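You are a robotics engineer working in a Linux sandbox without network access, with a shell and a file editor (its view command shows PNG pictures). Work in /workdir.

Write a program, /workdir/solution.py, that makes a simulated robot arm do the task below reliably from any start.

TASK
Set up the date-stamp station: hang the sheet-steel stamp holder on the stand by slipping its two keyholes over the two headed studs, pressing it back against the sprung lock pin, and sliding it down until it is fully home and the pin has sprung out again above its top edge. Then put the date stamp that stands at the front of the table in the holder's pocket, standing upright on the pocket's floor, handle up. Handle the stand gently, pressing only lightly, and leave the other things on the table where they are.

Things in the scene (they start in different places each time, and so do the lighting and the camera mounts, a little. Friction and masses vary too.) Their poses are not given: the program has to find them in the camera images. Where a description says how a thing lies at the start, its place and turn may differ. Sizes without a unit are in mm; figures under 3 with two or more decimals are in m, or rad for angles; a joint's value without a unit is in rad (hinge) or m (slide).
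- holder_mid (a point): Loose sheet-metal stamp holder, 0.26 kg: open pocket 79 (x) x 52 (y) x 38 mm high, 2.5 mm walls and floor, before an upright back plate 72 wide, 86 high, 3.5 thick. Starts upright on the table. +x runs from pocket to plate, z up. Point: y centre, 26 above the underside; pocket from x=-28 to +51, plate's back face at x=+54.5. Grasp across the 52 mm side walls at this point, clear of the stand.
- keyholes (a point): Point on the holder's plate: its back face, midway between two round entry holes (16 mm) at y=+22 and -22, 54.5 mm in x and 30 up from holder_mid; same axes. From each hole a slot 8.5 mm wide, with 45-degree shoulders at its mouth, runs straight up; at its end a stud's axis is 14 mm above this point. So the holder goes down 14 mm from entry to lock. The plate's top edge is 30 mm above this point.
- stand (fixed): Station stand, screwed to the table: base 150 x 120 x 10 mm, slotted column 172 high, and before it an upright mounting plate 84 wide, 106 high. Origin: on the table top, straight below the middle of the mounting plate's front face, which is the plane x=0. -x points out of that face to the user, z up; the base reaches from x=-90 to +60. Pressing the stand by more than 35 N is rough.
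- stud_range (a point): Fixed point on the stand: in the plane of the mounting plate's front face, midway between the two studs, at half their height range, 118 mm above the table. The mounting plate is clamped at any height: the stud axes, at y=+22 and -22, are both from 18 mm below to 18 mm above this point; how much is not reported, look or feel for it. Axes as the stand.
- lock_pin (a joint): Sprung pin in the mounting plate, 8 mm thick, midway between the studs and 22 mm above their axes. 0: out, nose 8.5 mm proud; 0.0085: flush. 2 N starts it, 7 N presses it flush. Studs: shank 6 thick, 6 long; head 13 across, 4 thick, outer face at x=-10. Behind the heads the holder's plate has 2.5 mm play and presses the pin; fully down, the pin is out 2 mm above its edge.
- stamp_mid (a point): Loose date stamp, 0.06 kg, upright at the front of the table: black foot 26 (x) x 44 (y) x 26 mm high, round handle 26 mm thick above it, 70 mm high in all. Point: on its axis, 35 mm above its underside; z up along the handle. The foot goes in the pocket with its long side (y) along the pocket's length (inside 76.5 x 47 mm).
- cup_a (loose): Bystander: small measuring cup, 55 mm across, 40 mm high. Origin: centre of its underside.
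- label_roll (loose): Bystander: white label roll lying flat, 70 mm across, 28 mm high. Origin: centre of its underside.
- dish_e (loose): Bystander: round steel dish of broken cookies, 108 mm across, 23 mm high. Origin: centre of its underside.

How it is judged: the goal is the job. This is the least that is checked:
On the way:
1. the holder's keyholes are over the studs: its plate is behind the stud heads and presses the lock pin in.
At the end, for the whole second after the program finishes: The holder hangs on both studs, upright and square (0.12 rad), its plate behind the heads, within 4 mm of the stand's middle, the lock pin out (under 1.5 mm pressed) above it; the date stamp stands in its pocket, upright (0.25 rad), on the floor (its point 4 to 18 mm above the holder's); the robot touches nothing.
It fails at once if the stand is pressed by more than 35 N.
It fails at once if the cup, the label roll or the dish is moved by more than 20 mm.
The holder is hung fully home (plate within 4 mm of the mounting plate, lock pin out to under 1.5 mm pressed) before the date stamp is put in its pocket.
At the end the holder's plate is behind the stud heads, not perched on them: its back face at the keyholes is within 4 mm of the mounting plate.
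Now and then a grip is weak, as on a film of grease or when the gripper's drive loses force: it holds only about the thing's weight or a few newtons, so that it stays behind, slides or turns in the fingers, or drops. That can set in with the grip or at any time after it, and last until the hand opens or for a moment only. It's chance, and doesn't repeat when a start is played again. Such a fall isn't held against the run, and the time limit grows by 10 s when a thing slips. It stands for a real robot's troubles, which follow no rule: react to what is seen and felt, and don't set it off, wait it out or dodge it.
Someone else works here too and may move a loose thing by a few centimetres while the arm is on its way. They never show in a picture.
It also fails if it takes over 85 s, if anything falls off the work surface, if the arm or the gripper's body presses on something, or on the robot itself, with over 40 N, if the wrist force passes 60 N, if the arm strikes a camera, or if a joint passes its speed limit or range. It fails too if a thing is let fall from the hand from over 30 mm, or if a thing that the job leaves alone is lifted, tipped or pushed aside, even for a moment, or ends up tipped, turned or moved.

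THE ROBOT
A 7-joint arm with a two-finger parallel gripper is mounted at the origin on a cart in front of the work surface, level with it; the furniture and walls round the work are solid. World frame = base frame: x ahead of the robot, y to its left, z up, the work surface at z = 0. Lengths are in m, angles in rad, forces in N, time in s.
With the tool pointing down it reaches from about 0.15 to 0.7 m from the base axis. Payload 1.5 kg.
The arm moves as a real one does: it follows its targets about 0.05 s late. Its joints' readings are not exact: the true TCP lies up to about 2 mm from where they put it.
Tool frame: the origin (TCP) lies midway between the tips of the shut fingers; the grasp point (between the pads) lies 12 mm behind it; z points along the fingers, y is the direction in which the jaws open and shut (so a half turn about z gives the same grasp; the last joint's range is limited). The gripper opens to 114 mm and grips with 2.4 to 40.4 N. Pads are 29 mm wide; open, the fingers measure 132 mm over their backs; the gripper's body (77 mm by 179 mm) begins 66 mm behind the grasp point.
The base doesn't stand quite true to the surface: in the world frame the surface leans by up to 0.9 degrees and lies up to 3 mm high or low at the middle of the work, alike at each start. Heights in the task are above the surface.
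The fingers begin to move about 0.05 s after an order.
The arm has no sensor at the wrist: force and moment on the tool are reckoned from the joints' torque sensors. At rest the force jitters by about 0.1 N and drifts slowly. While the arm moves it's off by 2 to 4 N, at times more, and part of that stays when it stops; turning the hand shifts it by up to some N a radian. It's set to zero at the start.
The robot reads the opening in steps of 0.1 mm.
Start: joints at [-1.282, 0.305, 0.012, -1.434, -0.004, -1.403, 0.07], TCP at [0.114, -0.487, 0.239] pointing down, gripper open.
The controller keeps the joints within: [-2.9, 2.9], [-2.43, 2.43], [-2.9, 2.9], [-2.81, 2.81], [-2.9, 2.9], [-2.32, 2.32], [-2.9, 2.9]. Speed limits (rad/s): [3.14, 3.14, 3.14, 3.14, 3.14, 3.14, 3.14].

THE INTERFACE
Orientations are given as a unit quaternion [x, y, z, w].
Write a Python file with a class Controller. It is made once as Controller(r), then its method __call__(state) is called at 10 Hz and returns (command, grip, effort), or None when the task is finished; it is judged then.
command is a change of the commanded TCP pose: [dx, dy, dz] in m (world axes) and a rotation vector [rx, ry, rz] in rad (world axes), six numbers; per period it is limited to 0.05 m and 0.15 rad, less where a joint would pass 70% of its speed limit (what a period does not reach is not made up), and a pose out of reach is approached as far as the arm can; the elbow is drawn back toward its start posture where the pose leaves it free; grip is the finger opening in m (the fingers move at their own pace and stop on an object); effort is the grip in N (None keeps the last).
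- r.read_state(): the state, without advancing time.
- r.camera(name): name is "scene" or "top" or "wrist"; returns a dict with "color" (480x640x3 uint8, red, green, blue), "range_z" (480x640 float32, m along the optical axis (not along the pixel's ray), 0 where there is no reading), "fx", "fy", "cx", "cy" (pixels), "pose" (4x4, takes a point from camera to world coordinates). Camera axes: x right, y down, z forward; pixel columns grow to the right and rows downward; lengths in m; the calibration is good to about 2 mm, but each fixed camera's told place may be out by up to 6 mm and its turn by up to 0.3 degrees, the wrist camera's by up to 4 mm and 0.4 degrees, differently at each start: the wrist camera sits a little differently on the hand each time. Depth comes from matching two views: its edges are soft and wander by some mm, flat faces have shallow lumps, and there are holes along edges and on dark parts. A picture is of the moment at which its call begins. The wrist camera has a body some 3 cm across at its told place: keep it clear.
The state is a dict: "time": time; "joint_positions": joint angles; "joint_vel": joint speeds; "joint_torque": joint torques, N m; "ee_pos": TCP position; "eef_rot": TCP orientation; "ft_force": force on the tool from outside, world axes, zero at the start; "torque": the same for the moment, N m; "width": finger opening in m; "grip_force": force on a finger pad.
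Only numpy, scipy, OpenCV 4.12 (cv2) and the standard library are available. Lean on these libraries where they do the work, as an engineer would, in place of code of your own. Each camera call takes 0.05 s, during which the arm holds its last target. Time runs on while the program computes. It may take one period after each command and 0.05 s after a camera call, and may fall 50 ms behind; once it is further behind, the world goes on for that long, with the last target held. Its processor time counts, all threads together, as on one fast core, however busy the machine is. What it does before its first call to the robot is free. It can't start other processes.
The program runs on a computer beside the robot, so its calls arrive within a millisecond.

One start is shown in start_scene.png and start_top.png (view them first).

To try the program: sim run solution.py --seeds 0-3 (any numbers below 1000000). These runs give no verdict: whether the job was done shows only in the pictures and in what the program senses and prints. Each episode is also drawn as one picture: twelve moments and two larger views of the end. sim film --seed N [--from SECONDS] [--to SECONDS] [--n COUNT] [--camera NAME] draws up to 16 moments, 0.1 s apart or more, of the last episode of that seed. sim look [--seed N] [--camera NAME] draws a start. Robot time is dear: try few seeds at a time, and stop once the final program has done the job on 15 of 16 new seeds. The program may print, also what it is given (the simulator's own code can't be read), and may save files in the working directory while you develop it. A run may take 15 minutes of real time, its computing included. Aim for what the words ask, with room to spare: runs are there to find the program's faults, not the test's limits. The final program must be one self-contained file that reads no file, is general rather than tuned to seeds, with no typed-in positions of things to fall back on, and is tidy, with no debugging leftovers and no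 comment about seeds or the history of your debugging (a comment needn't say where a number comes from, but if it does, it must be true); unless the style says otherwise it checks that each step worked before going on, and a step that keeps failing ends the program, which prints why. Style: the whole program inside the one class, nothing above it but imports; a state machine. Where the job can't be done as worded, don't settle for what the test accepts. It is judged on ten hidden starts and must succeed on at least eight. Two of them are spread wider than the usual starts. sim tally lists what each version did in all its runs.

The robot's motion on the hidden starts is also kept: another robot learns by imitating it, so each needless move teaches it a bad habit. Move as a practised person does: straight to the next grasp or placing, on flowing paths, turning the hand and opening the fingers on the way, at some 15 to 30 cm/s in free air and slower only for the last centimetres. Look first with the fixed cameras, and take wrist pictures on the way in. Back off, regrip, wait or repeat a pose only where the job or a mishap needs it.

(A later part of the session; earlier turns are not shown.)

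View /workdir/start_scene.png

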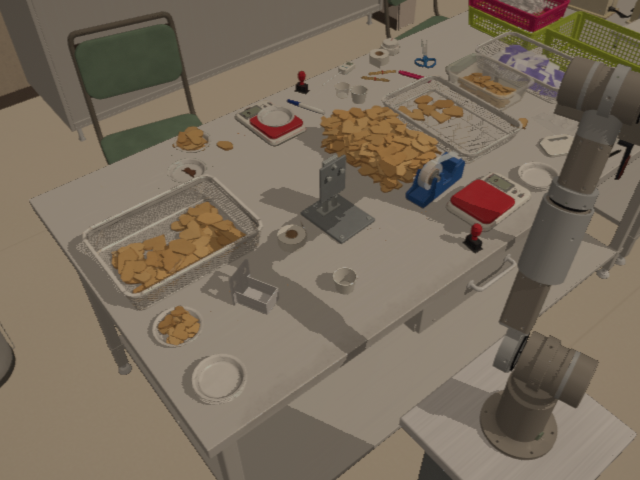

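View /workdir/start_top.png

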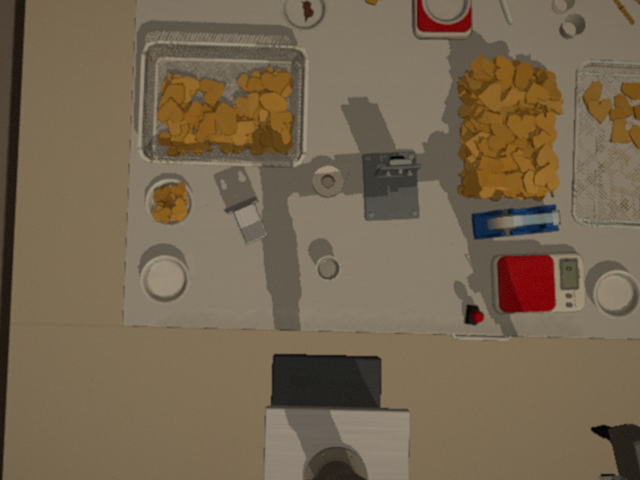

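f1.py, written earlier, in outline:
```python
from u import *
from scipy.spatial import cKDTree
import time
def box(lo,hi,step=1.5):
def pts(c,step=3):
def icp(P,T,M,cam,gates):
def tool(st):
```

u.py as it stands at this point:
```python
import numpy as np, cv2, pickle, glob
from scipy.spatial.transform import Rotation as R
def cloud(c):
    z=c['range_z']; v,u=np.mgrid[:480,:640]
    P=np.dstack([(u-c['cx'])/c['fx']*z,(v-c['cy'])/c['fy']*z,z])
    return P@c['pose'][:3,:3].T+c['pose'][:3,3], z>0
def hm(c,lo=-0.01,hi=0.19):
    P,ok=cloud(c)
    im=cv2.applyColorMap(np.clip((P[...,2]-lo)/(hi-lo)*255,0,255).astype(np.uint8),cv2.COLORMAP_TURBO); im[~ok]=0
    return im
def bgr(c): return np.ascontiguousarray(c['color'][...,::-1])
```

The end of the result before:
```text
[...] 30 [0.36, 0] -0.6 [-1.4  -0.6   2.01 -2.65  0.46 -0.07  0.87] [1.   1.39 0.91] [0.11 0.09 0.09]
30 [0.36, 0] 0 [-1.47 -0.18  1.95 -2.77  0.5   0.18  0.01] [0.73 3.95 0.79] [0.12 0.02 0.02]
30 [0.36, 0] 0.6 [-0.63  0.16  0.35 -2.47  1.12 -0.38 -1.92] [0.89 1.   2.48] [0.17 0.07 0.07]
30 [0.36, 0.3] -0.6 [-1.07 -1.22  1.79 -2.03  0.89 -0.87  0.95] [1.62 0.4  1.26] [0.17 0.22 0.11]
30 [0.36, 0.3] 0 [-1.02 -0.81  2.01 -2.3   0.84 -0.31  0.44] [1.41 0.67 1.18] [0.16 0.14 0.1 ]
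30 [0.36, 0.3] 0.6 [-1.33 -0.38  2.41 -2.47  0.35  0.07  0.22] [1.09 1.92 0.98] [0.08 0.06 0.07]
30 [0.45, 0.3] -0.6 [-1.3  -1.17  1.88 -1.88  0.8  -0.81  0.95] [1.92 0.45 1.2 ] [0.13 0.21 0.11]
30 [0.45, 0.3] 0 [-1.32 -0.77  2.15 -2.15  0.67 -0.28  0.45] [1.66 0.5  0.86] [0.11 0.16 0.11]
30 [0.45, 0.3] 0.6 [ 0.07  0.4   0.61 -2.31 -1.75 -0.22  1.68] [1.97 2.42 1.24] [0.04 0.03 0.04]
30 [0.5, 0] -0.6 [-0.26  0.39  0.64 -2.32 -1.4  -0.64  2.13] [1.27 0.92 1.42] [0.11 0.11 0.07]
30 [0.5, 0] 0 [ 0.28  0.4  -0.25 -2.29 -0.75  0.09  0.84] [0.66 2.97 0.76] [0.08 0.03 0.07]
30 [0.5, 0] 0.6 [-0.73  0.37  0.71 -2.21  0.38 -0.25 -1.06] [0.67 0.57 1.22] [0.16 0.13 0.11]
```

```bash
cd /workdir; cat > f2.py <<'E'
from f1 import *
print(log[-1][0]['joint_positions'],log[-14][0]['joint_positions'])
im=np.zeros((1300,1900,3),np.uint8)
cols=[(255,255,255),(0,0,255),(0,255,0),(255,128,0)]
for f,col in zip(sorted(glob.glob('d/g*')),cols):
    d=pickle.load(open(f,'rb'));E=tool(d['st']);L=(pts(d['wrist'],1)-E[:3,3])@E[:3,:3]*1000
    L=L[(L[:,2]<10)&(L[:,2]>-80)]
    k=(L[:,2]>-25)&(L[:,2]<-6)&(L[:,0]<9)&(L[:,0]>-9)
    print(f,np.median(L[k&(L[:,1]>0),1]),np.median(L[k&(L[:,1]<0),1]),np.percentile(L[:,2],99.7),np.percentile(L[(L[:,2]>-25)&(L[:,2]<-6),0],90))
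    for(a,b,off) in((1,2,500),(0,2,1400)):
        im[(100-L[:,b]*6).astype(int).clip(0,599),(off+L[:,a]*6).astype(int).clip(0,1899)]=col
for i,col in((9,cols[1]),(10,cols[2])):
    st,c=pics[i];P=pts(c,1);k=(P[:,2]>.05)&(P[:,2]<.08)&(np.hypot(P[:,0]-.46,P[:,1]-.29)<.04);m=P[k&(P[:,2]>np.percentile(P[k,2],95)-.002)].mean(0);print(m)
    L=P-m;L=L[np.hypot(L[:,0],L[:,1])<.04];L=R.from_euler('z',.5).apply(L)*1000
    for(a,b,off,o2) in((1,2,300,700),(0,2,900,700),(0,1,1500,950)):
        im[(o2-L[:,b]*7).astype(int).clip(600,1299),(off+L[:,a]*7).astype(int).clip(0,1899)]=col
cv2.imwrite('m.png',im)
a=cv2.imread('start_scene.png')[215:260,450:495];b=bgr(pickle.load(open(glob.glob('d/g3*')[0],'rb'))['scene'])[305:350,240:285]
cv2.imwrite('m2.png',np.hstack([cv2.resize(x,(500,500),interpolation=cv2.INTER_CUBIC) for x in(a,b,bgr(pics[10][1])[160:300,260:400])])*2)
E
python3 f2.py
```

View /workdir/m.png

View /workdir/m2.png

```text
[ 0.58  0.5   0.05 -1.51 -0.03 -1.14  0.64] [ 0.96  0.21 -0.11 -1.93 -0.57 -0.72  1.23]
d/g0_978.pkl 58.08407329256244 -55.91095138408389 -2.3152279432197265 10.70630505323427
d/g1_977.pkl 57.49740635278303 -56.317352699338635 -5.140806094197238 13.755508451404353
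d/g2_976.pkl 55.083601840831335 -59.15935186909893 -2.833864147021292 11.908241930434352
d/g3_974.pkl 58.631198895357024 -55.14465583540884 -4.35285267131079 11.604131716515827
[0.48 0.27 0.07]
[0.48 0.28 0.07]
```

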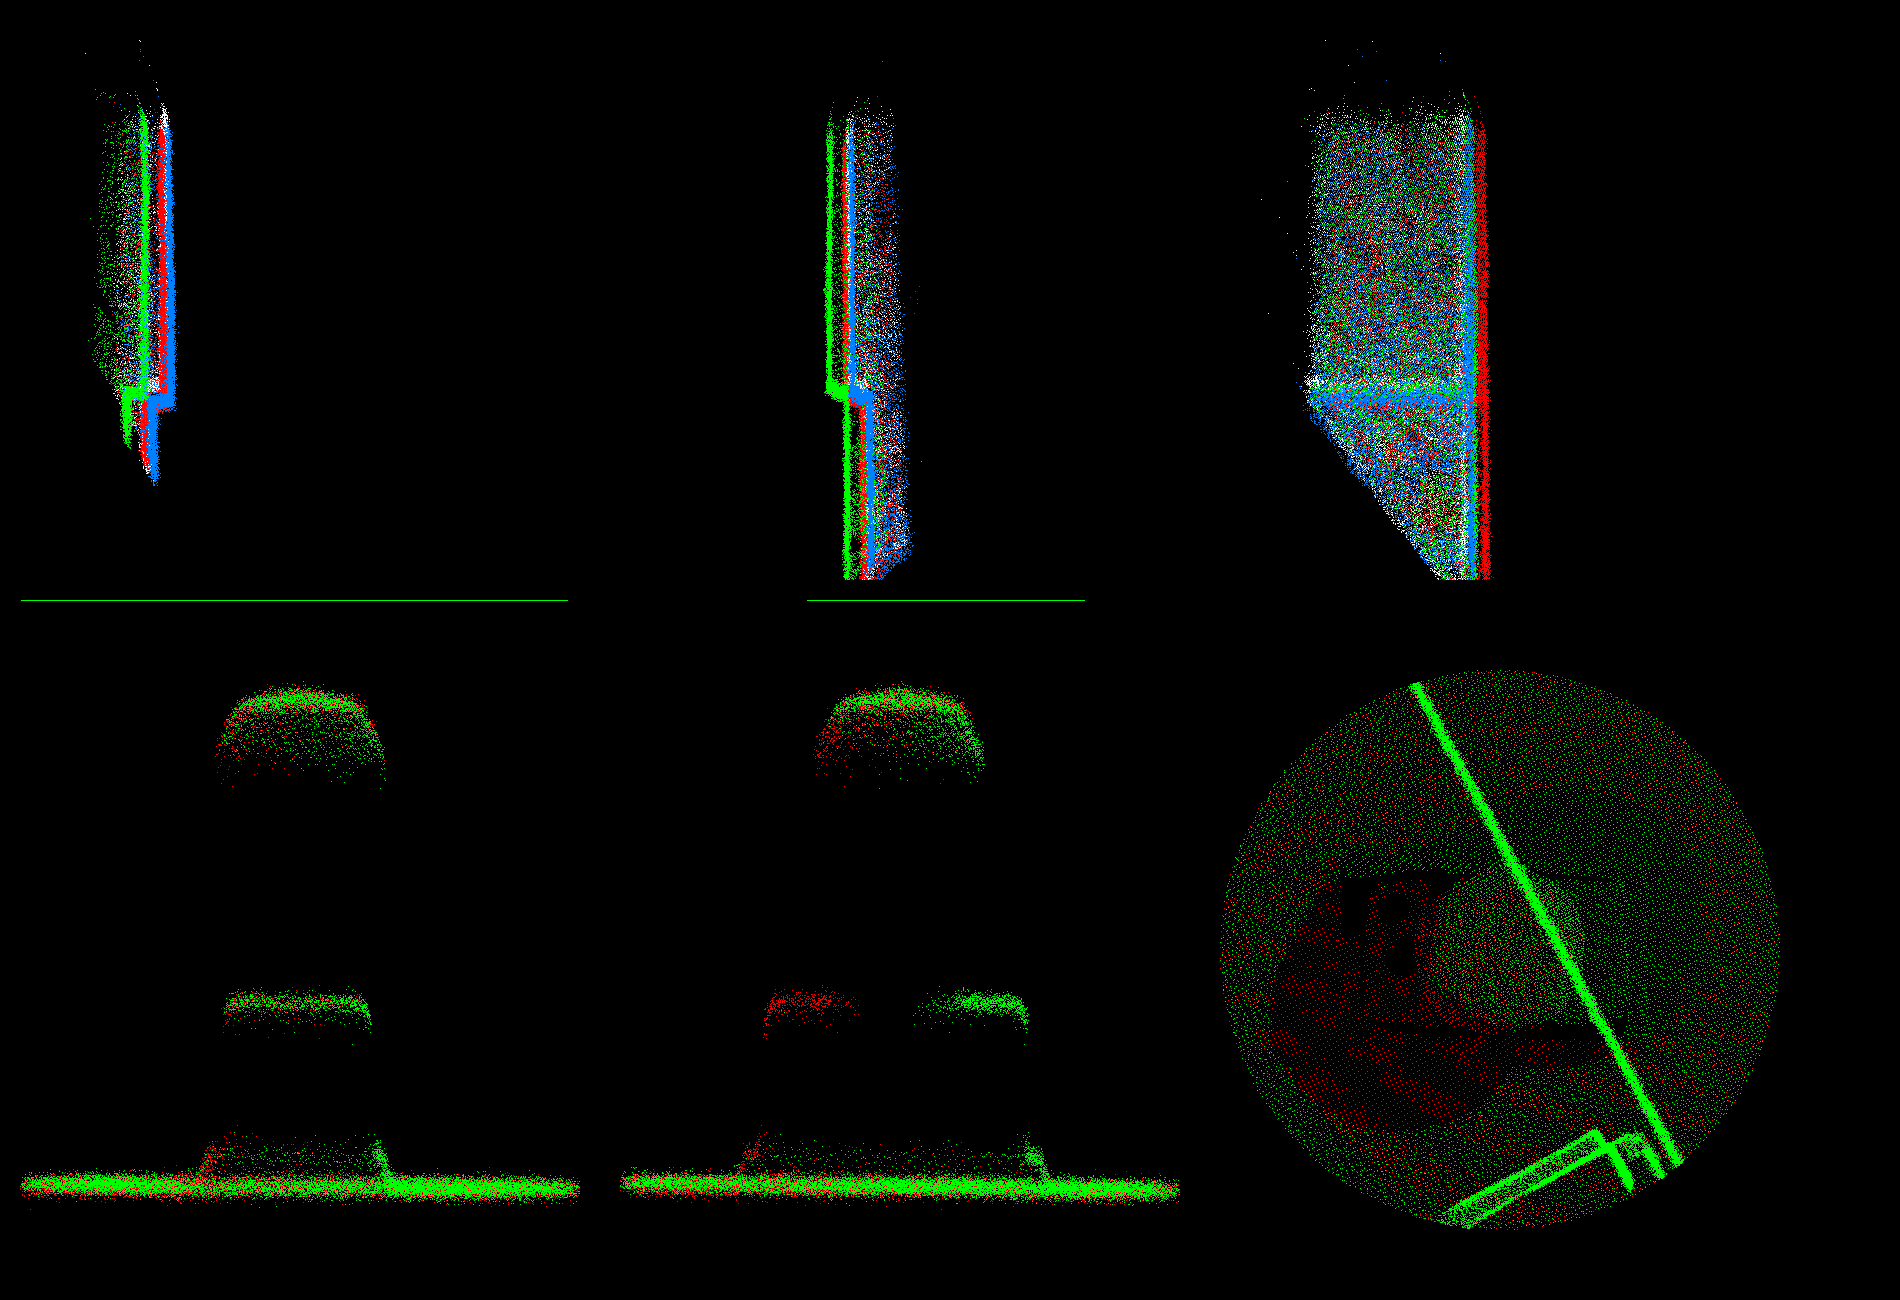

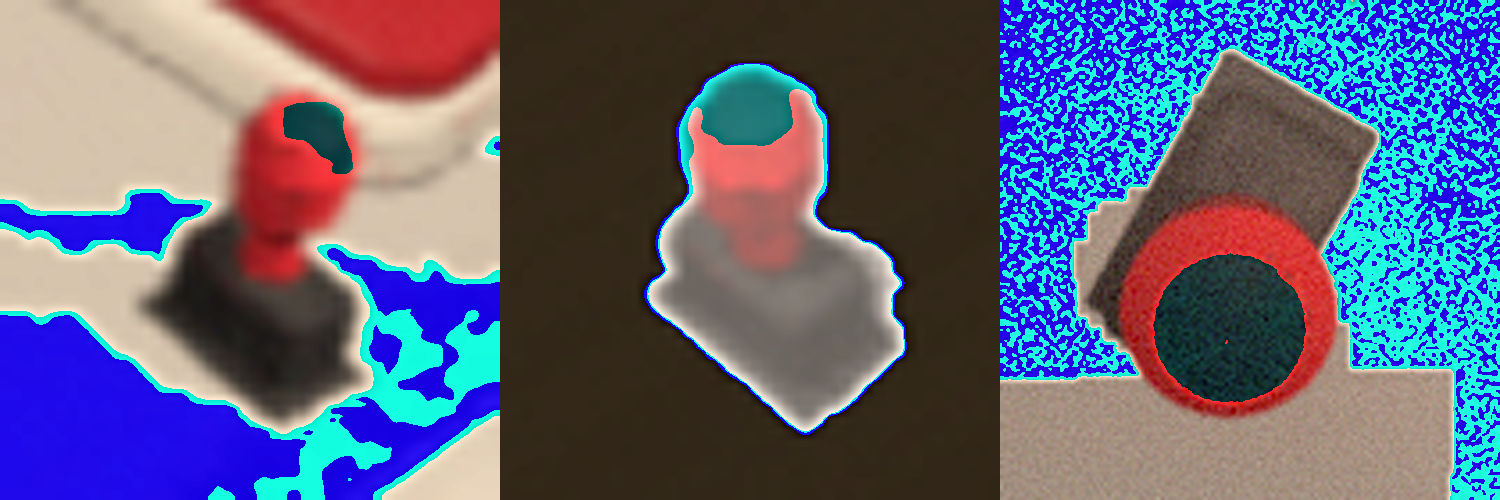

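```bash
cd /workdir; cat > solution.py <<'E'
import cv2
import numpy as np
from scipy.spatial import cKDTree
from scipy.spatial.transform import Rotation


class Controller:
    """Hangs the stamp holder on the stand, then stands the date stamp in its pocket.

    A state machine: each state is a generator method that yields one command per
    period and returns the name of the next state. Poses are 4x4 matrices in m.
    The holder's frame is holder_mid; the stand's lies midway between the studs, on the
    mounting plate's face; the stamp's lies on its axis, in its underside.
    """

    PERIOD = 0.1
    UP = np.array([0.0, 0.0, 1.0])

    # Motion
    FAST, MEDIUM, SLOW = 0.28, 0.14, 0.05
    ACCEL, TURN_RATE, TURN_ACCEL = 0.7, 1.1, 4.0
    TILT = np.radians(12)  # lets the wrist camera see between the holder and the stand
    PAD_DEPTH = 0.012

    # The parts
    HOLDER_BOXES = (((51, -36, -26), (54.5, 36, 60)), ((-28, -26, -26), (51, 26, -23.5)),
                    ((-28, 23.5, -26), (51, 26, 12)), ((-28, -26, -26), (51, -23.5, 12)),
                    ((-28, -26, -26), (-25.5, 26, 12)))
    HOLDER_WIDTH, HOLDER_MID = 0.052, 0.026
    KEYHOLES = np.array([0.0545, 0.0, 0.030])
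    POCKET_SEAT = np.array([0.008, 0.0, -0.0235])
    PLATE_TOP = 0.032  # top of the mounting plate above the studs
    LOCK_TRAVEL = 0.014
    STAMP_HEIGHT, KNOB_HEIGHT, KNOB_WIDTH = 0.070, 0.057, 0.026

    # Gaps between the holder's plate and the mounting plate
    GAP_LOOK, GAP_ALIGN, GAP_HEADS, GAP_PLAY, GAP_SLIDE = 0.038, 0.015, 0.010, 0.0025, 0.0011

    CELL = 0.0025
    MAP_ORIGIN, MAP_SHAPE = np.array([0.2, -0.55]), (272, 440)

    def __init__(self, r):
        self.r = r
        self.holder_model = self.solid(self.HOLDER_BOXES)
        self.stand_model = self.make_stand_model()
        self.holder_templates = self.make_templates(
            ((-42, 42, 27.5, 30), (-36, 38, 22, 2), (36, 44, 38, 40)), 24, range(-180, 180, 6))
        self.stand_templates = self.make_templates(
            ((-75, 75, 60, 10), (10, 25, 42, 32), (25, 40, 22, 32)), 40, range(-75, 76, 3))
        self.states = {
            "survey": self.survey,
            "grasp holder": self.grasp_holder,
            "carry holder": self.carry_holder,
            "align": self.align,
            "press": self.press,
            "slide": self.slide,
            "let go of holder": self.let_go_of_holder,
            "grasp stamp": self.grasp_stamp,
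            "place stamp": self.place_stamp,
            "withdraw": self.withdraw,
        }
        self.visits = dict.fromkeys(self.states, 0)
        self.state = "survey"
        self.activity = self.survey()
        self.target = None
        self.velocity, self.spin = np.zeros(3), np.zeros(3)
        self.opening, self.effort = 0.114, 40.0
        self.camera_shift = 0.0

    # ------------------------------------------------------------ state machine

    def __call__(self, state):
        self.sense(state)
        while True:
            try:
                return next(self.activity)
            except StopIteration as end:
                self.state = end.value
            if self.state not in self.states:
                return None
            self.visits[self.state] += 1
            if self.visits[self.state] > 5:
                self.fail(f"'{self.state}' keeps failing")
                return None
            self.activity = self.states[self.state]()

    def say(self, text):
        print(f"[{self.time:5.1f} s] {text}")

    def fail(self, why):
        self.say(f"stopped: {why}")
        return "failed"

    def survey(self):
        """Find the table, the stand, the holder and the stamp with the top camera."""
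        view = self.look("top", 1)
        self.fit_table(view["points"])
        self.heights = self.height_map(view["points"])
        marked = np.clip(self.heights, 0, 0.012) + np.float32(0.02) * (self.heights > 0.11)
        score, place, yaw = self.match(marked, self.stand_templates)
        self.say(f"stand {score:.2f} {place} {yaw:.2f}")
        if score < 0.6:
            return self.fail("the stand is not to be seen")
        self.stand = self.on_table(place, yaw) @ self.shift(0.015, 0, 0.118)
        self.studs_seen = False
        self.holder = self.spot_holder(self.heights)
        if self.holder is None:
            return self.fail("the holder is not to be seen")
        self.stamp = self.spot_stamp(view, self.stand[:3, 3], 0.55)
        if self.stamp is None:
            return self.fail("the stamp is not to be seen")
        self.centre_camera(self.look())
        self.target = self.tool.copy()
        return "grasp holder"
        yield

    def grasp_holder(self):
        """Come down on the holder, following it with the wrist camera, and grip it."""
        self.opening, self.effort = 0.084, 40.0
        grip = self.grip_pose(self.TILT)

        def over(height):
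            return self.raised(self.holder @ grip, height)

        yield from self.move(over(0.125), self.FAST, self.MEDIUM, 0.04)
        for height in (0.08, 0.04, 0.0):
            for _ in range(3):
                before = self.holder
                if not self.see_loose_holder():
                    return self.fail("lost sight of the holder")
                if self.distance(before, self.holder) < 0.01 + 0.2 * height:
                    break
                yield from self.move(over(height + 0.04), self.MEDIUM, self.SLOW, 0.008)
            if height:
                yield from self.move(over(height), self.MEDIUM, self.MEDIUM, 0.012)
        self.opening = 0.07
        yield from self.move(over(0), self.MEDIUM)
        if not (yield from self.close_on(self.HOLDER_WIDTH)):
            self.say("missed the holder")
            yield from self.open_and_rise(0.084, 0.08)
            return "grasp holder"
        self.held = np.linalg.inv(self.tool) @ self.holder
        self.see_held_holder(self.look())
        self.pick_place = self.holder
        return "carry holder"

    def carry_holder(self):
        """Lift the holder over what is in the way and bring it before the studs."""
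        start = self.holder
        goal = self.entry(self.GAP_LOOK, 0.0 if self.studs_seen else 0.008)
        level = self.clear_height(start[:3, 3], goal[:3, 3]) + self.HOLDER_MID
        lift = max(level - self.height(start[:3, 3]), 0.02)
        near = self.raised(goal @ self.shift(-0.025, 0, 0), max(level - self.height(goal[:3, 3]), 0))
        legs = ((self.raised(start, 0.03), self.MEDIUM, self.MEDIUM, 0.012, True),
                (self.raised(start, lift), self.FAST, self.MEDIUM, 0.018, False),
                (near, self.FAST, self.MEDIUM, 0.025, True),
                (goal, self.MEDIUM, self.SLOW, 0.004, False))
        for pose, speed, end_speed, blend, check in legs:
            yield from self.move(pose @ np.linalg.inv(self.held), speed, end_speed, blend)
            if check and not self.see_held_holder(self.look()):
                return self.fail("holder slipped")
        return "align"

    def align(self):
        """Bring the keyholes in line with the studs, just short of their heads."""
        for _ in range(30):
            if not self.see_station():
                return self.fail("lost sight")
            gap, side, rise = self.keyhole_offset()
            if gap < self.GAP_ALIGN + 0.002 and np.hypot(side, rise) < 0.0006:
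                return "press"
            yield self.step_holder(self.entry(self.GAP_ALIGN - 0.001), 0.08)
        return self.fail("cannot align")

    def press(self):
        """Pass the keyholes over the heads and press the lock pin in."""
        self.rest_force = self.force
        for _ in range(30):
            gap, side, rise = self.keyhole_offset()
            push = -self.contact()[0]
            if gap < self.GAP_SLIDE + 0.0005:
                return "slide"
            if push > 14:
                yield from self.move(self.entry(0.02) @ np.linalg.inv(self.held), self.SLOW)
                return "align"
            yield self.step_holder(self.entry(self.GAP_SLIDE), 0.02)
            if not self.see_station():
                return self.fail("lost sight")
        return self.fail("cannot press")

    def slide(self):
        """Slide the holder down the slots until it is home."""
        for _ in range(30):
            gap, side, rise = self.keyhole_offset()
            if self.contact()[2] > 12 or rise < -0.0155:
                return "let go of holder"
            yield self.step_holder(self.entry(self.GAP_SLIDE, -0.016), 0.025 if rise > -0.009 else 0.004)
            if not self.see_station():
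                return self.fail("lost sight")
        return "let go of holder"

    def let_go_of_holder(self):
        yield from self.open_and_rise(0.072, 0.045)
        self.see_station(held=False)
        yield from self.move(self.raised(self.target @ self.shift(-0.02, 0, 0), 0.03), self.FAST, self.MEDIUM, 0.02)
        return "grasp stamp"

    def grasp_stamp(self):
        """Come down on the stamp, following it with the wrist camera, and grip its knob."""
        self.opening, self.effort = 0.06, 30.0
        grip = self.shift(0, 0, self.KNOB_HEIGHT) @ self.grip_pose(self.TILT)

        def over(height):
            return self.raised(self.stamp @ grip, height)

        self.stamp = self.facing(self.stamp, self.stand[:3, 0])
        yield from self.move(over(0.11), self.FAST, self.MEDIUM, 0.03)
        for height in (0.075, 0.04, 0.0):
            for _ in range(3):
                before = self.stamp
                seen = self.spot_stamp(self.look(), before[:3, 3], 0.12)
                if seen is None:
                    return self.fail("lost sight of the stamp")
                self.stamp = self.facing(seen, before[:3, 0])
                if self.distance(before, self.stamp) < 0.008 + 0.2 * height:
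                    break
                yield from self.move(over(height + 0.04), self.MEDIUM, self.SLOW, 0.008)
            if height:
                yield from self.move(over(height), self.MEDIUM, self.MEDIUM, 0.012)
        self.opening = 0.046
        yield from self.move(over(0), self.MEDIUM)
        if not (yield from self.close_on(self.KNOB_WIDTH)):
            self.say("missed the stamp")
            yield from self.open_and_rise(0.06, 0.08)
            return "grasp stamp"
        self.held = np.linalg.inv(self.tool) @ self.stamp
        self.held[1, 3] = 0
        return "place stamp"

    def place_stamp(self):
        start = self.tool @ self.held

        def seat(height):
            return self.holder @ self.shift(*self.POCKET_SEAT) @ self.shift(0, 0, height) @ np.linalg.inv(self.held)

        yield from self.move(self.raised(start, 0.07) @ np.linalg.inv(self.held), self.FAST, self.MEDIUM, 0.025)
        yield from self.move(seat(0.06) @ self.shift(-0.04, 0, 0), self.FAST, self.MEDIUM, 0.02)
        yield from self.move(seat(0.05), self.MEDIUM, self.SLOW, 0.006)
        self.see_station(held=False)
        yield from self.move(seat(0.01), self.MEDIUM, self.SLOW, 0.004)
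        self.see_station(held=False)
        yield from self.move(seat(0.0005), self.SLOW)
        return "withdraw"

    def withdraw(self):
        yield from self.open_and_rise(0.05, 0.07)
        yield from self.move(self.raised(self.target, 0.015), self.MEDIUM)
        self.see_station(held=False)
        self.say("done")
        return "done"

    # ------------------------------------------------------------------- motion

    def sense(self, state):
        self.time = state["time"]
        self.tool = self.pose(Rotation.from_quat(state["eef_rot"]).as_matrix(), state["ee_pos"])
        self.force = np.array(state["ft_force"])
        self.width, self.grip_force = state["width"], state["grip_force"]

    def command(self, step, turn):
        self.velocity, self.spin = step / self.PERIOD, turn / self.PERIOD
        self.target = self.pose(Rotation.from_rotvec(turn).as_matrix() @ self.target[:3, :3],
                                self.target[:3, 3] + step)
        return np.r_[step, turn], self.opening, self.effort

    def hold(self):
        return self.command(np.zeros(3), np.zeros(3))

    def move(self, goal, speed, end_speed=0.0, blend=0.0):
        """Head for goal. With a blend distance, hand over that far from it, still moving."""
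        while True:
            step, turn = self.difference(self.target, goal)
            way, angle = np.linalg.norm(step), np.linalg.norm(turn)
            if way <= blend + 1e-5 and angle <= 4 * blend + 1e-4:
                return
            pace = min(speed, self.braking(way, end_speed, self.ACCEL))
            rate = min(self.TURN_RATE, self.braking(angle, 0.0, self.TURN_ACCEL))
            duration = max(way / max(pace, 1e-9), angle / max(rate, 1e-9), self.PERIOD)
            velocity = self.velocity + self.limit(step / duration - self.velocity, 1.3 * self.ACCEL * self.PERIOD)
            spin = self.limit(turn / max(0.7 * duration, self.PERIOD), rate)
            spin = self.spin + self.limit(spin - self.spin, 1.3 * self.TURN_ACCEL * self.PERIOD)
            yield self.command(velocity * self.PERIOD, spin * self.PERIOD)

    def braking(self, way, end_speed, accel):
        """The speed from which end_speed can still be reached within way."""
        half = accel * self.PERIOD / 2
        return np.sqrt((end_speed + half) ** 2 + 2 * accel * way) - half

    def step_holder(self, goal, speed):
        """One step that takes the held holder, as just seen, toward goal."""
        step, turn = self.difference(self.tool, goal @ np.linalg.inv(self.held))
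        return self.command(self.limit(0.7 * step, speed * 0.15), self.limit(0.6 * turn, 0.04))

    def close_on(self, width):
        self.opening = 0.0
        for _ in range(12):
            yield self.hold()
            if self.grip_force > 1 and self.width < width + 0.003 or self.width < width - 0.004:
                break
        self.target = self.tool.copy()
        return abs(self.width - width) < 0.004

    def open_and_rise(self, opening, height):
        self.opening = opening
        for _ in range(8):
            yield self.hold()
            if self.width > opening - 0.012:
                break
        yield from self.move(self.target @ self.shift(0, 0, -height - 0.015), self.MEDIUM, self.MEDIUM, 0.015)

    def contact(self):
        """Force on the hand since the hanging began, in the stand's axes."""
        return (self.force - self.rest_force) @ self.stand[:3, :3]

    def grip_pose(self, tilt):
        """The tool's pose about a grasp point: jaws along y, leaning toward +x."""
        turn = Rotation.from_euler("xy", (np.pi, -tilt)).as_matrix()
        return self.pose(turn, self.PAD_DEPTH * turn[:, 2])

    def entry(self, gap, rise=0.0):
        """The holder's pose with its entry holes gap before the mounting plate and rise above the studs."""
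        return self.stand @ self.shift(*(np.array([-gap, 0, rise]) - self.KEYHOLES))

    def keyhole_offset(self):
        x, y, z = self.local(self.stand, self.holder[:3, :3] @ self.KEYHOLES + self.holder[:3, 3])
        return -x, y, z

    def clear_height(self, a, b):
        """Height at which a carried thing passes over everything between a and b."""
        cells = np.argwhere(self.heights > 0.035)
        places = self.MAP_ORIGIN + self.CELL * cells
        line = (b - a)[:2]
        along = np.clip((places - a[:2]) @ line / max(line @ line, 1e-9), 0, 1)
        near = np.linalg.norm(places - a[:2] - along[:, None] * line, axis=1) < 0.1
        near &= np.linalg.norm(places - self.stand[:2, 3], axis=1) > 0.07
        near &= np.linalg.norm(places - self.pick_place[:2, 3], axis=1) > 0.08
        return max(0.045, self.heights[tuple(cells[near].T)].max(initial=0)) + 0.022

    # --------------------------------------------------------------- perception

    def look(self, name="wrist", stride=2):
        """A picture, with its depth as world points; points on depth edges are left out."""
        self.sense(self.r.read_state())
        view = dict(self.r.camera(name))
        view["pose"] = np.array(view["pose"])
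        depth = view["range_z"]
        if name == "wrist":
            view["pose"][:3, 3] -= self.camera_shift * self.tool[:3, 1]
            depth = cv2.medianBlur(depth, 3)
        jump = cv2.morphologyEx(depth, cv2.MORPH_GRADIENT, np.ones((3, 3), np.uint8))
        good = (depth > 0) & ((jump < 0.05 * depth) | (name != "wrist"))
        rows, cols = np.nonzero(good[::stride, ::stride])
        rows, cols = rows * stride, cols * stride
        points = self.rays(view, rows, cols) * depth[rows, cols, None] + view["pose"][:3, 3]
        view.update(depth=depth, points=points, rows=rows, cols=cols, name=name)
        return view

    @staticmethod
    def rays(view, rows, cols):
        rays = np.c_[(cols - view["cx"]) / view["fx"], (rows - view["cy"]) / view["fy"], np.ones(np.size(rows))]
        return rays @ view["pose"][:3, :3].T

    def project(self, view, points):
        x, y, z = self.local(view["pose"], points).T
        return x / z * view["fx"] + view["cx"], y / z * view["fy"] + view["cy"], z

    def centre_camera(self, view):
        """Measure the wrist camera's sideways error on the open pads, which lie symmetrically."""
        x, y, z = self.local(self.tool, view["points"]).T
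        pads = (abs(x) < 0.008) & (z > -0.035) & (z < -0.008) & (abs(abs(y) - self.width / 2) < 0.008)
        left, right = y[pads & (y > 0)], y[pads & (y < 0)]
        if min(len(left), len(right)) > 20:
            self.camera_shift = (np.median(left) + np.median(right)) / 2

    def fit_table(self, points):
        points = points[::11]
        points = points[(abs(points[:, 2]) < 0.025) & (abs(points[:, 0] - 0.55) < 0.3) & (abs(points[:, 1]) < 0.5)]
        design = np.c_[points[:, :2], np.ones(len(points))]
        keep = np.ones(len(points), bool)
        for tolerance in (0.01, 0.006, 0.005, 0.005):
            self.table = np.linalg.lstsq(design[keep], points[keep, 2], rcond=None)[0]
            keep = abs(design @ self.table - points[:, 2]) < tolerance

    def height(self, points):
        return points[..., 2] - points[..., :2] @ self.table[:2] - self.table[2]

    def on_table(self, place, yaw):
        lean = Rotation.from_rotvec((self.table[1], -self.table[0], 0)) * Rotation.from_rotvec(yaw * self.UP)
        return self.pose(lean.as_matrix(), np.r_[place[:2], place[:2] @ self.table[:2] + self.table[2]])

    def height_map(self, points, ceiling=0.2):
        heights = self.height(points)
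        cells = np.round((points[:, :2] - self.MAP_ORIGIN) / self.CELL).astype(int)
        keep = ((cells >= 0) & (cells < self.MAP_SHAPE)).all(1) & (heights > -0.03) & (heights < ceiling)
        index = np.ravel_multi_index(cells[keep].T, self.MAP_SHAPE)
        total, count = (cv2.GaussianBlur(np.bincount(index, weights, np.prod(self.MAP_SHAPE))
                                         .reshape(self.MAP_SHAPE).astype(np.float32), (0, 0), 0.7)
                        for weights in (heights[keep], None))
        return total / (count + 1e-3)

    def match(self, heights, templates, around=None):
        """Best normalised correlation of a height map with the templates: score, place, yaw."""
        size = len(templates[0][1])
        corner = np.zeros(2, int)
        if around is not None:
            middle = np.round((around[:2] - self.MAP_ORIGIN) / self.CELL).astype(int)
            corner = np.clip(middle - size - 12, 0, np.array(self.MAP_SHAPE) - 2 * size - 24)
            heights = heights[corner[0]:corner[0] + 2 * size + 24, corner[1]:corner[1] + 2 * size + 24]
        half = size // 2
        variance = cv2.blur(heights ** 2, (size, size)) - cv2.blur(heights, (size, size)) ** 2
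        spread = size * np.sqrt(np.maximum(variance, 0) + 0.002 ** 2)[half:-half, half:-half]
        best = (-1.0, None, None)
        for yaw, template in templates:
            _, score, _, cell = cv2.minMaxLoc(cv2.matchTemplate(heights, template, cv2.TM_CCORR) / spread)
            if score > best[0]:
                best = (score, self.MAP_ORIGIN + self.CELL * (corner + cell[::-1] + half), yaw)
        return best

    def spot_holder(self, heights, around=None):
        score, place, yaw = self.match(np.clip(heights, 0, 0.04), self.holder_templates, around)
        self.say(f"holder {score:.2f} {place} {yaw:.2f}")
        return self.on_table(place, yaw) @ self.shift(-0.013, 0, self.HOLDER_MID) if score > 0.6 else None

    def see_loose_holder(self):
        view = self.look()
        pose, agreement = self.fit_holder(view, self.holder, (12, 8, 8, 5, 4, 3, 2))
        if agreement < 0.85:
            pose = self.spot_holder(self.height_map(view["points"], 0.1), self.holder[:3, 3])
            if pose is None:
                return False
            pose, agreement = self.fit_holder(view, pose, (12, 8, 8, 5, 4, 3, 2))
        if agreement >= 0.85:
            self.holder = pose
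        return agreement >= 0.85

    def see_held_holder(self, view):
        pose, agreement = self.fit_holder(view, self.tool @ self.held, (5, 3, 2, 1.5, 1.5))
        if agreement >= 0.85:
            self.holder, self.held = pose, np.linalg.inv(self.tool) @ pose
        return agreement >= 0.85

    def see_station(self, held=True):
        view = self.look()
        if held:
            seen = self.see_held_holder(view)
        else:
            self.holder, agreement = self.fit_holder(view, self.holder, (5, 3, 2, 1.5, 1.5))
            seen = agreement >= 0.85
        return self.see_stand(view) and seen

    def fit_holder(self, view, pose, gates):
        """The holder's pose, refined, and the share of its surface in sight that the depth bears out."""
        points = view["points"][::2]
        points = points[(abs(self.local(pose, points) - (0.013, 0, 0.017)) < np.array([0.044, 0.038, 0.045]) + gates[0] / 1000).all(1)]
        model = self.visible(self.holder_model, pose, view)
        pose = self.register(points[::1 + len(points) // 2000], pose, model, gates)
        cols, rows, range_ = self.project(view, model[::3, :3] @ pose[:3, :3].T + pose[:3, 3])
        inside = (cols > 0) & (cols < 639) & (rows > 0) & (rows < 479)
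        nearest = cv2.erode(np.where(view["depth"] > 0, view["depth"], np.float32(9)), np.ones((5, 5), np.uint8))
        beyond = nearest[rows[inside].round().astype(int), cols[inside].round().astype(int)] - range_[inside]
        borne_out, seen_through = np.sum((beyond > -0.008) & (beyond < 0.003)), np.sum(beyond >= 0.003)
        return pose, borne_out / max(borne_out + seen_through, 0.25 * len(cols))

    def see_stand(self, view):
        """Refine the studs' pose on the mounting plate's face and top, the studs and the pin."""
        pose = self.stand
        points = view["points"]
        points = points[(abs(self.local(pose, points) - (0, 0, -0.005)) < (0.03, 0.065, 0.06)).all(1)]
        points = points[self.local(self.holder, points)[:, 0] > self.KEYHOLES[0] + 0.0006]
        if not self.studs_seen:
            pose = self.find_studs(points)
            if pose is None:
                return False
        near = self.local(pose, points)
        detail = (near[:, 0] < -0.002) | (near[:, 2] > self.PLATE_TOP - 0.003)
        points = np.vstack([points[detail][::1 + detail.sum() // 1200], points[~detail][::1 + (~detail).sum() // 600]])
        if len(points) < 100:
            return False
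        self.stand = self.register(points, pose, self.visible(self.stand_model, pose, view), (3, 2, 1.5, 1.5))
        self.studs_seen = True
        return True

    def find_studs(self, points):
        """First close look at the stand: its face, then the face's middle, then the studs' height."""
        pose = self.stand
        x, y, z = self.local(pose, points).T
        if len(x) < 300:
            return None
        counts, edges = np.histogram(x[z < 0.012], np.arange(-0.03, 0.031, 0.002))
        face = abs(x - edges[counts.argmax()] - 0.001) < 0.004
        for tolerance in (0.002, 0.0012, 0.001):
            design = np.c_[np.ones(len(x)), y, z]
            plane = np.linalg.lstsq(design[face], x[face], rcond=None)[0]
            face = abs(design @ plane - x) < tolerance
        low, high = np.percentile(y[face], (0.5, 99.5))
        if abs(high - low - 0.083) > 0.006:
            return None
        pose = pose @ self.pose(Rotation.from_rotvec((0, plane[2], -plane[1])).as_matrix(), (plane[0], 0, 0))
        pose = pose @ self.shift(0, (low + high) / 2, 0)
        x, y, z = self.local(pose, points).T
        heads = (x > -0.0095) & (x < -0.006) & (abs(abs(y) - 0.022) < 0.003)
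        if heads.sum() < 10:
            return None
        return pose @ self.shift(0, 0, np.percentile(z[heads], 70) - 0.006)

    def visible(self, model, pose, view):
        eye = self.local(pose, view["pose"][:3, 3])
        return model[np.einsum("ij,ij->i", eye - model[:, :3], model[:, 3:]) > 0]

    def register(self, points, pose, model, gates):
        """Robust point-to-plane registration of a model, one round per gate (mm)."""
        tree = cKDTree(model[:, :3], balanced_tree=False, compact_nodes=False)
        damping = np.diag([0.1] * 3 + [1e-4] * 3)
        for gate in np.array(gates) / 1000:
            near = self.local(pose, points)
            distance, index = tree.query(near, distance_upper_bound=gate + 0.0005)
            near, mates = near[np.isfinite(distance)], model[index[np.isfinite(distance)]]
            error = np.einsum("ij,ij->i", near - mates[:, :3], mates[:, 3:])
            jacobian = np.c_[mates[:, 3:], np.cross(near, mates[:, 3:])]
            weighted = jacobian.T / (1 + (3 * error / gate) ** 2)
            change = np.linalg.solve(weighted @ jacobian + damping, weighted @ error)
            pose = pose @ self.pose(Rotation.from_rotvec(change[3:]).as_matrix(), change[:3])
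        return pose

    def spot_stamp(self, view, around, radius):
        """The standing stamp nearest to around: place from its red knob, turn from its black foot."""
        red, green, blue = cv2.split(view["color"].astype(np.float32))
        is_red = (red > 25) & (red > 2 * green) & (red > 2 * blue)
        count, labels, stats, centres = cv2.connectedComponentsWithStats(is_red.astype(np.uint8))
        point_labels = labels[view["rows"], view["cols"]]
        found = []
        for label in np.flatnonzero(stats[1:, cv2.CC_STAT_AREA] > 30) + 1:
            points = view["points"][point_labels == label]
            if len(points) < 10:
                continue
            middle = np.median(points, axis=0)
            area = stats[label, cv2.CC_STAT_AREA] * (self.local(view["pose"], middle)[2] / view["fx"]) ** 2
            away = np.linalg.norm((middle - around)[:2])
            if 2e-4 < area < 11e-4 and 0.04 < self.height(middle) < 0.085 and away < radius \
                    and np.linalg.norm(middle[:2]) < 0.72 and self.local(self.tool, middle)[2] > 0 or \
                    view["name"] != "wrist" and 2e-4 < area < 11e-4 and 0.04 < self.height(middle) < 0.085 and np.linalg.norm(middle[:2]) < 0.72:
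                found.append((away, label, points))
        if not found:
            return None
        _, label, points = min(found, key=lambda item: item[0])
        if view["name"] == "wrist":
            top = points[points[:, 2] > np.percentile(points[:, 2], 90) - 0.002].mean(0)
            base = top - self.on_table(top, 0)[:3, 2] * (self.STAMP_HEIGHT - 0.0005)
        else:
            eye, ray = view["pose"][:3, 3], self.rays(view, *centres[label][::-1])[0]
            knob = eye + ray * (self.height(eye) - self.KNOB_HEIGHT) / (self.height(eye) - self.height(eye + ray))
            base = self.on_table(knob, 0)[:3, 3]
        corners = np.array([(x * a, y * b, z) for x, y, z in ((22, 13, 0), (22, 13, 7), (19, 11, 26))
                            for a in (-1, 1) for b in (-1, 1)]) / 1000
        col, row, range_ = self.project(view, base)
        reach = int(0.05 * view["fx"] / range_)
        left, top = max(int(col) - reach, 0), max(int(row) - reach, 0)
        window = np.s_[top:int(row) + reach, left:int(col) + reach]
        grey = green[window]
        vote = np.where(is_red[window], 0, np.clip(3 - 7.5 * grey / np.percentile(grey, 75), -1, 1))
        best = (-np.inf, None)
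        for yaw in np.radians(np.arange(0, 180, 4)):
            pose = self.pose(self.on_table(base, yaw)[:3, :3], base)
            cols, rows, _ = self.project(view, corners @ pose[:3, :3].T + base)
            mask = np.zeros(vote.shape, np.uint8)
            cv2.fillConvexPoly(mask, cv2.convexHull(np.int32(16 * np.c_[cols - left, rows - top])), 1, shift=4)
            score = vote[mask > 0].sum()
            if score > best[0]:
                best = (score, pose)
        return best[1]

    # ------------------------------------------------------- models and geometry

    def make_templates(self, blocks, half, degrees):
        """Height-map templates, per yaw, of blocks given as (x from, x to, half width, height) in mm."""
        axis = (np.arange(4 * half + 2) / 2 - 0.25 - half) * self.CELL * 1000
        u, v = np.meshgrid(axis, axis, indexing="ij")
        templates = []
        for yaw in np.radians(degrees):
            x, y = u * np.cos(yaw) + v * np.sin(yaw), v * np.cos(yaw) - u * np.sin(yaw)
            image = np.zeros(u.shape, np.float32)
            for start, end, half_width, height in blocks:
                image[(x > start) & (x < end) & (abs(y) < half_width)] = height
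            image = cv2.GaussianBlur(cv2.resize(image, None, fx=0.5, fy=0.5, interpolation=cv2.INTER_AREA), (0, 0), 1)
            image -= image.mean()
            templates.append((yaw, image / np.linalg.norm(image)))
        return templates

    @staticmethod
    def solid(boxes, pitch=1.5):
        """Surface points (m) and normals of a union of boxes given by their corners in mm."""
        faces = []
        for low, high in boxes:
            cuts = [np.linspace(a, b, 2 * round((b - a) / pitch) + 1)[1::2] for a, b in zip(low, high)]
            for axis in range(3):
                for side, level in ((-1, low[axis]), (1, high[axis])):
                    grid = np.stack(np.meshgrid(*cuts[:axis], [level], *cuts[axis + 1:]), -1).reshape(-1, 3)
                    faces.append(np.c_[grid, np.tile(side * np.eye(3)[axis], (len(grid), 1))])
        model = np.vstack(faces)
        for low, high in boxes:
            outside = model[:, :3] + 0.1 * model[:, 3:]
            model = model[~((outside > low) & (outside < high)).all(1)]
        return model * ((0.001,) * 3 + (1,) * 3)

    def make_stand_model(self):
        parts = [self.solid((((0, -42, -60), (7, 42, 1000 * self.PLATE_TOP)),))]
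        rods = [(y, 0, 6.5, -10, -6) for y in (-22, 22)] + [(y, 0, 3, -6, 0) for y in (-22, 22)] + [(0, 22, 4, -5, 0)]
        for y, z, radius, start, end in rods:
            x, angle = (a.ravel() for a in np.meshgrid(np.arange(start + 0.5, end), np.linspace(0, np.pi, 25)))
            normals = np.c_[0 * x, np.cos(angle), np.sin(angle)]
            parts.append(np.c_[(np.c_[x, y + 0 * x, z + 0 * x] + radius * normals) / 1000, normals])
        return np.vstack(parts)

    def facing(self, stamp, direction):
        """The stamp's pose, or the same turned half round, whichever points along direction."""
        return stamp if stamp[:3, 0] @ direction >= 0 else stamp @ np.diag([-1.0, -1.0, 1.0, 1.0])

    @staticmethod
    def pose(rotation, position):
        pose = np.eye(4)
        pose[:3, :3], pose[:3, 3] = rotation, position
        return pose

    def shift(self, x, y, z):
        return self.pose(np.eye(3), (x, y, z))

    def raised(self, pose, height):
        return self.shift(0, 0, height) @ pose

    @staticmethod
    def local(pose, points):
        return (points - pose[:3, 3]) @ pose[:3, :3]

    @staticmethod
    def difference(a, b):
        return b[:3, 3] - a[:3, 3], Rotation.from_matrix(b[:3, :3] @ a[:3, :3].T).as_rotvec()

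    @staticmethod
    def distance(a, b):
        return np.linalg.norm(a[:3, 3] - b[:3, 3])

    @staticmethod
    def limit(vector, length):
        return vector * min(1.0, length / max(np.linalg.norm(vector), 1e-12))
E
cat > devtail.py <<'E'


import pickle, os, time as _t
Base = Controller
class Rec:
    def __init__(s, r, c): s.r, s.c = r, c
    def read_state(s): return s.r.read_state()
    def camera(s, n):
        st = s.r.read_state(); v = s.r.camera(n); s.c.pics.append((s.c.state, n, st, dict(v))); return v
class Controller(Base):
    def __init__(s, r):
        s.pics = []; s.log = []; s.notes = []; s.last = None
        super().__init__(Rec(r, s))
    def see_station(s, *a, **k):
        ok = super().see_station(*a, **k)
        s.notes.append((len(s.pics) - 1, s.holder.copy(), s.stand.copy()))
        e = Rotation.from_matrix(s.stand[:3, :3].T @ s.holder[:3, :3]).as_rotvec(degrees=True)
        f = (s.force - getattr(s, 'rest_force', s.force)) @ s.stand[:3, :3]
        g = np.r_[s.held[:3, 3] * 1000, Rotation.from_matrix(s.held[:3, :3] @ np.diag([1, -1, -1])).as_rotvec(degrees=True)]
        if VERBOSE: print(f"{s.time:5.2f} {s.state[:6]:6} #{len(s.pics)-1} {int(ok)} k", np.round(np.array(s.keyhole_offset()) * 1000, 1), 'rot', e.round(1), 'F', f.round(1), 'S', (s.stand[:3, 3] * 1000).round(1), 'G', g.round(1))
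        return ok
    def __call__(s, st):
        np.set_printoptions(suppress=True, linewidth=220, precision=3)
        t = _t.process_time()
        try: o = super().__call__(st)
        except Exception:
            import traceback; print(traceback.format_exc()); o = None
        s.log.append((s.state, st, o, None if s.target is None else s.target.copy(), _t.process_time() - t))
        if s.state != s.last: print(f"{st['time']:5.2f} -> {s.state}"); s.last = s.state
        if o is None:
            name = f"/workdir/d/r_{int(_t.time())%100000}_{os.getpid()}.pkl"
            pickle.dump((s.log, s.pics, s.notes), open(name, 'wb')); print(name)
        return o
E
cat > dev.sh <<'E'
#!/bin/bash
# dev.sh seeds verbose [extra tail]
(cat solution.py; echo; echo "VERBOSE=${2:-0}"; cat devtail.py; [ -n "$3" ] && cat $3) > dev.py
sim run dev.py --seeds $1
E
chmod +x dev.sh
cat > t0.py <<'E'
from u import *
import solution,time
np.set_printoptions(suppress=True,precision=3)
class F:
    def __init__(s,d):s.d=d
    def read_state(s):return s.d['st']
    def camera(s,n):return s.d[n]
for f in sorted(glob.glob('d/g*')):
    d=pickle.load(open(f,'rb'));c=solution.Controller(F(d));t=time.process_time();o=c(d['st']);print(time.process_time()-t,o,c.stamp[:3,3],np.arctan2(c.stamp[1,0],c.stamp[0,0]),c.camera_shift)
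E
python3 t0.py
```

```text
[  0.0 s] stand 0.87 [ 0.667 -0.003] -0.21
[  0.0 s] holder 0.84 [ 0.49  -0.098] -0.21
1.142035244 (array([ 0.006,  0.007, -0.002, -0.007, -0.007,  0.051]), 0.084, 40.0) [0.447 0.221 0.008] 2.024560167969409 0.0010614322057728165
[  0.0 s] stand 0.89 [ 0.67 -0.02] 0.05
[  0.0 s] holder 0.89 [ 0.415 -0.18 ] -0.10
1.7320334489999998 (array([ 0.006,  0.006, -0.002, -0.006, -0.006,  0.051]), 0.084, 40.0) [0.373 0.261 0.006] -2.8585762245112754e-05 0.0006678212390277619
[  0.0 s] stand 0.89 [ 0.65  -0.008] 0.21
[  0.0 s] holder 0.89 [ 0.478 -0.135] 0.10
1.7195829089999997 (array([ 0.006,  0.006, -0.002, -0.005, -0.006,  0.051]), 0.084, 40.0) [0.48  0.278 0.005] 2.583063418390031 -0.002076986710117048
[  0.0 s] stand 0.86 [0.65  0.007] -0.26
[  0.0 s] holder 0.90 [ 0.51  -0.158] 0.42
0.9644344600000005 (array([ 0.007,  0.006, -0.002, -0.003, -0.006,  0.052]), 0.084, 40.0) [0.447 0.249 0.003] 0.06981653574910268 0.0018175223264451472
```

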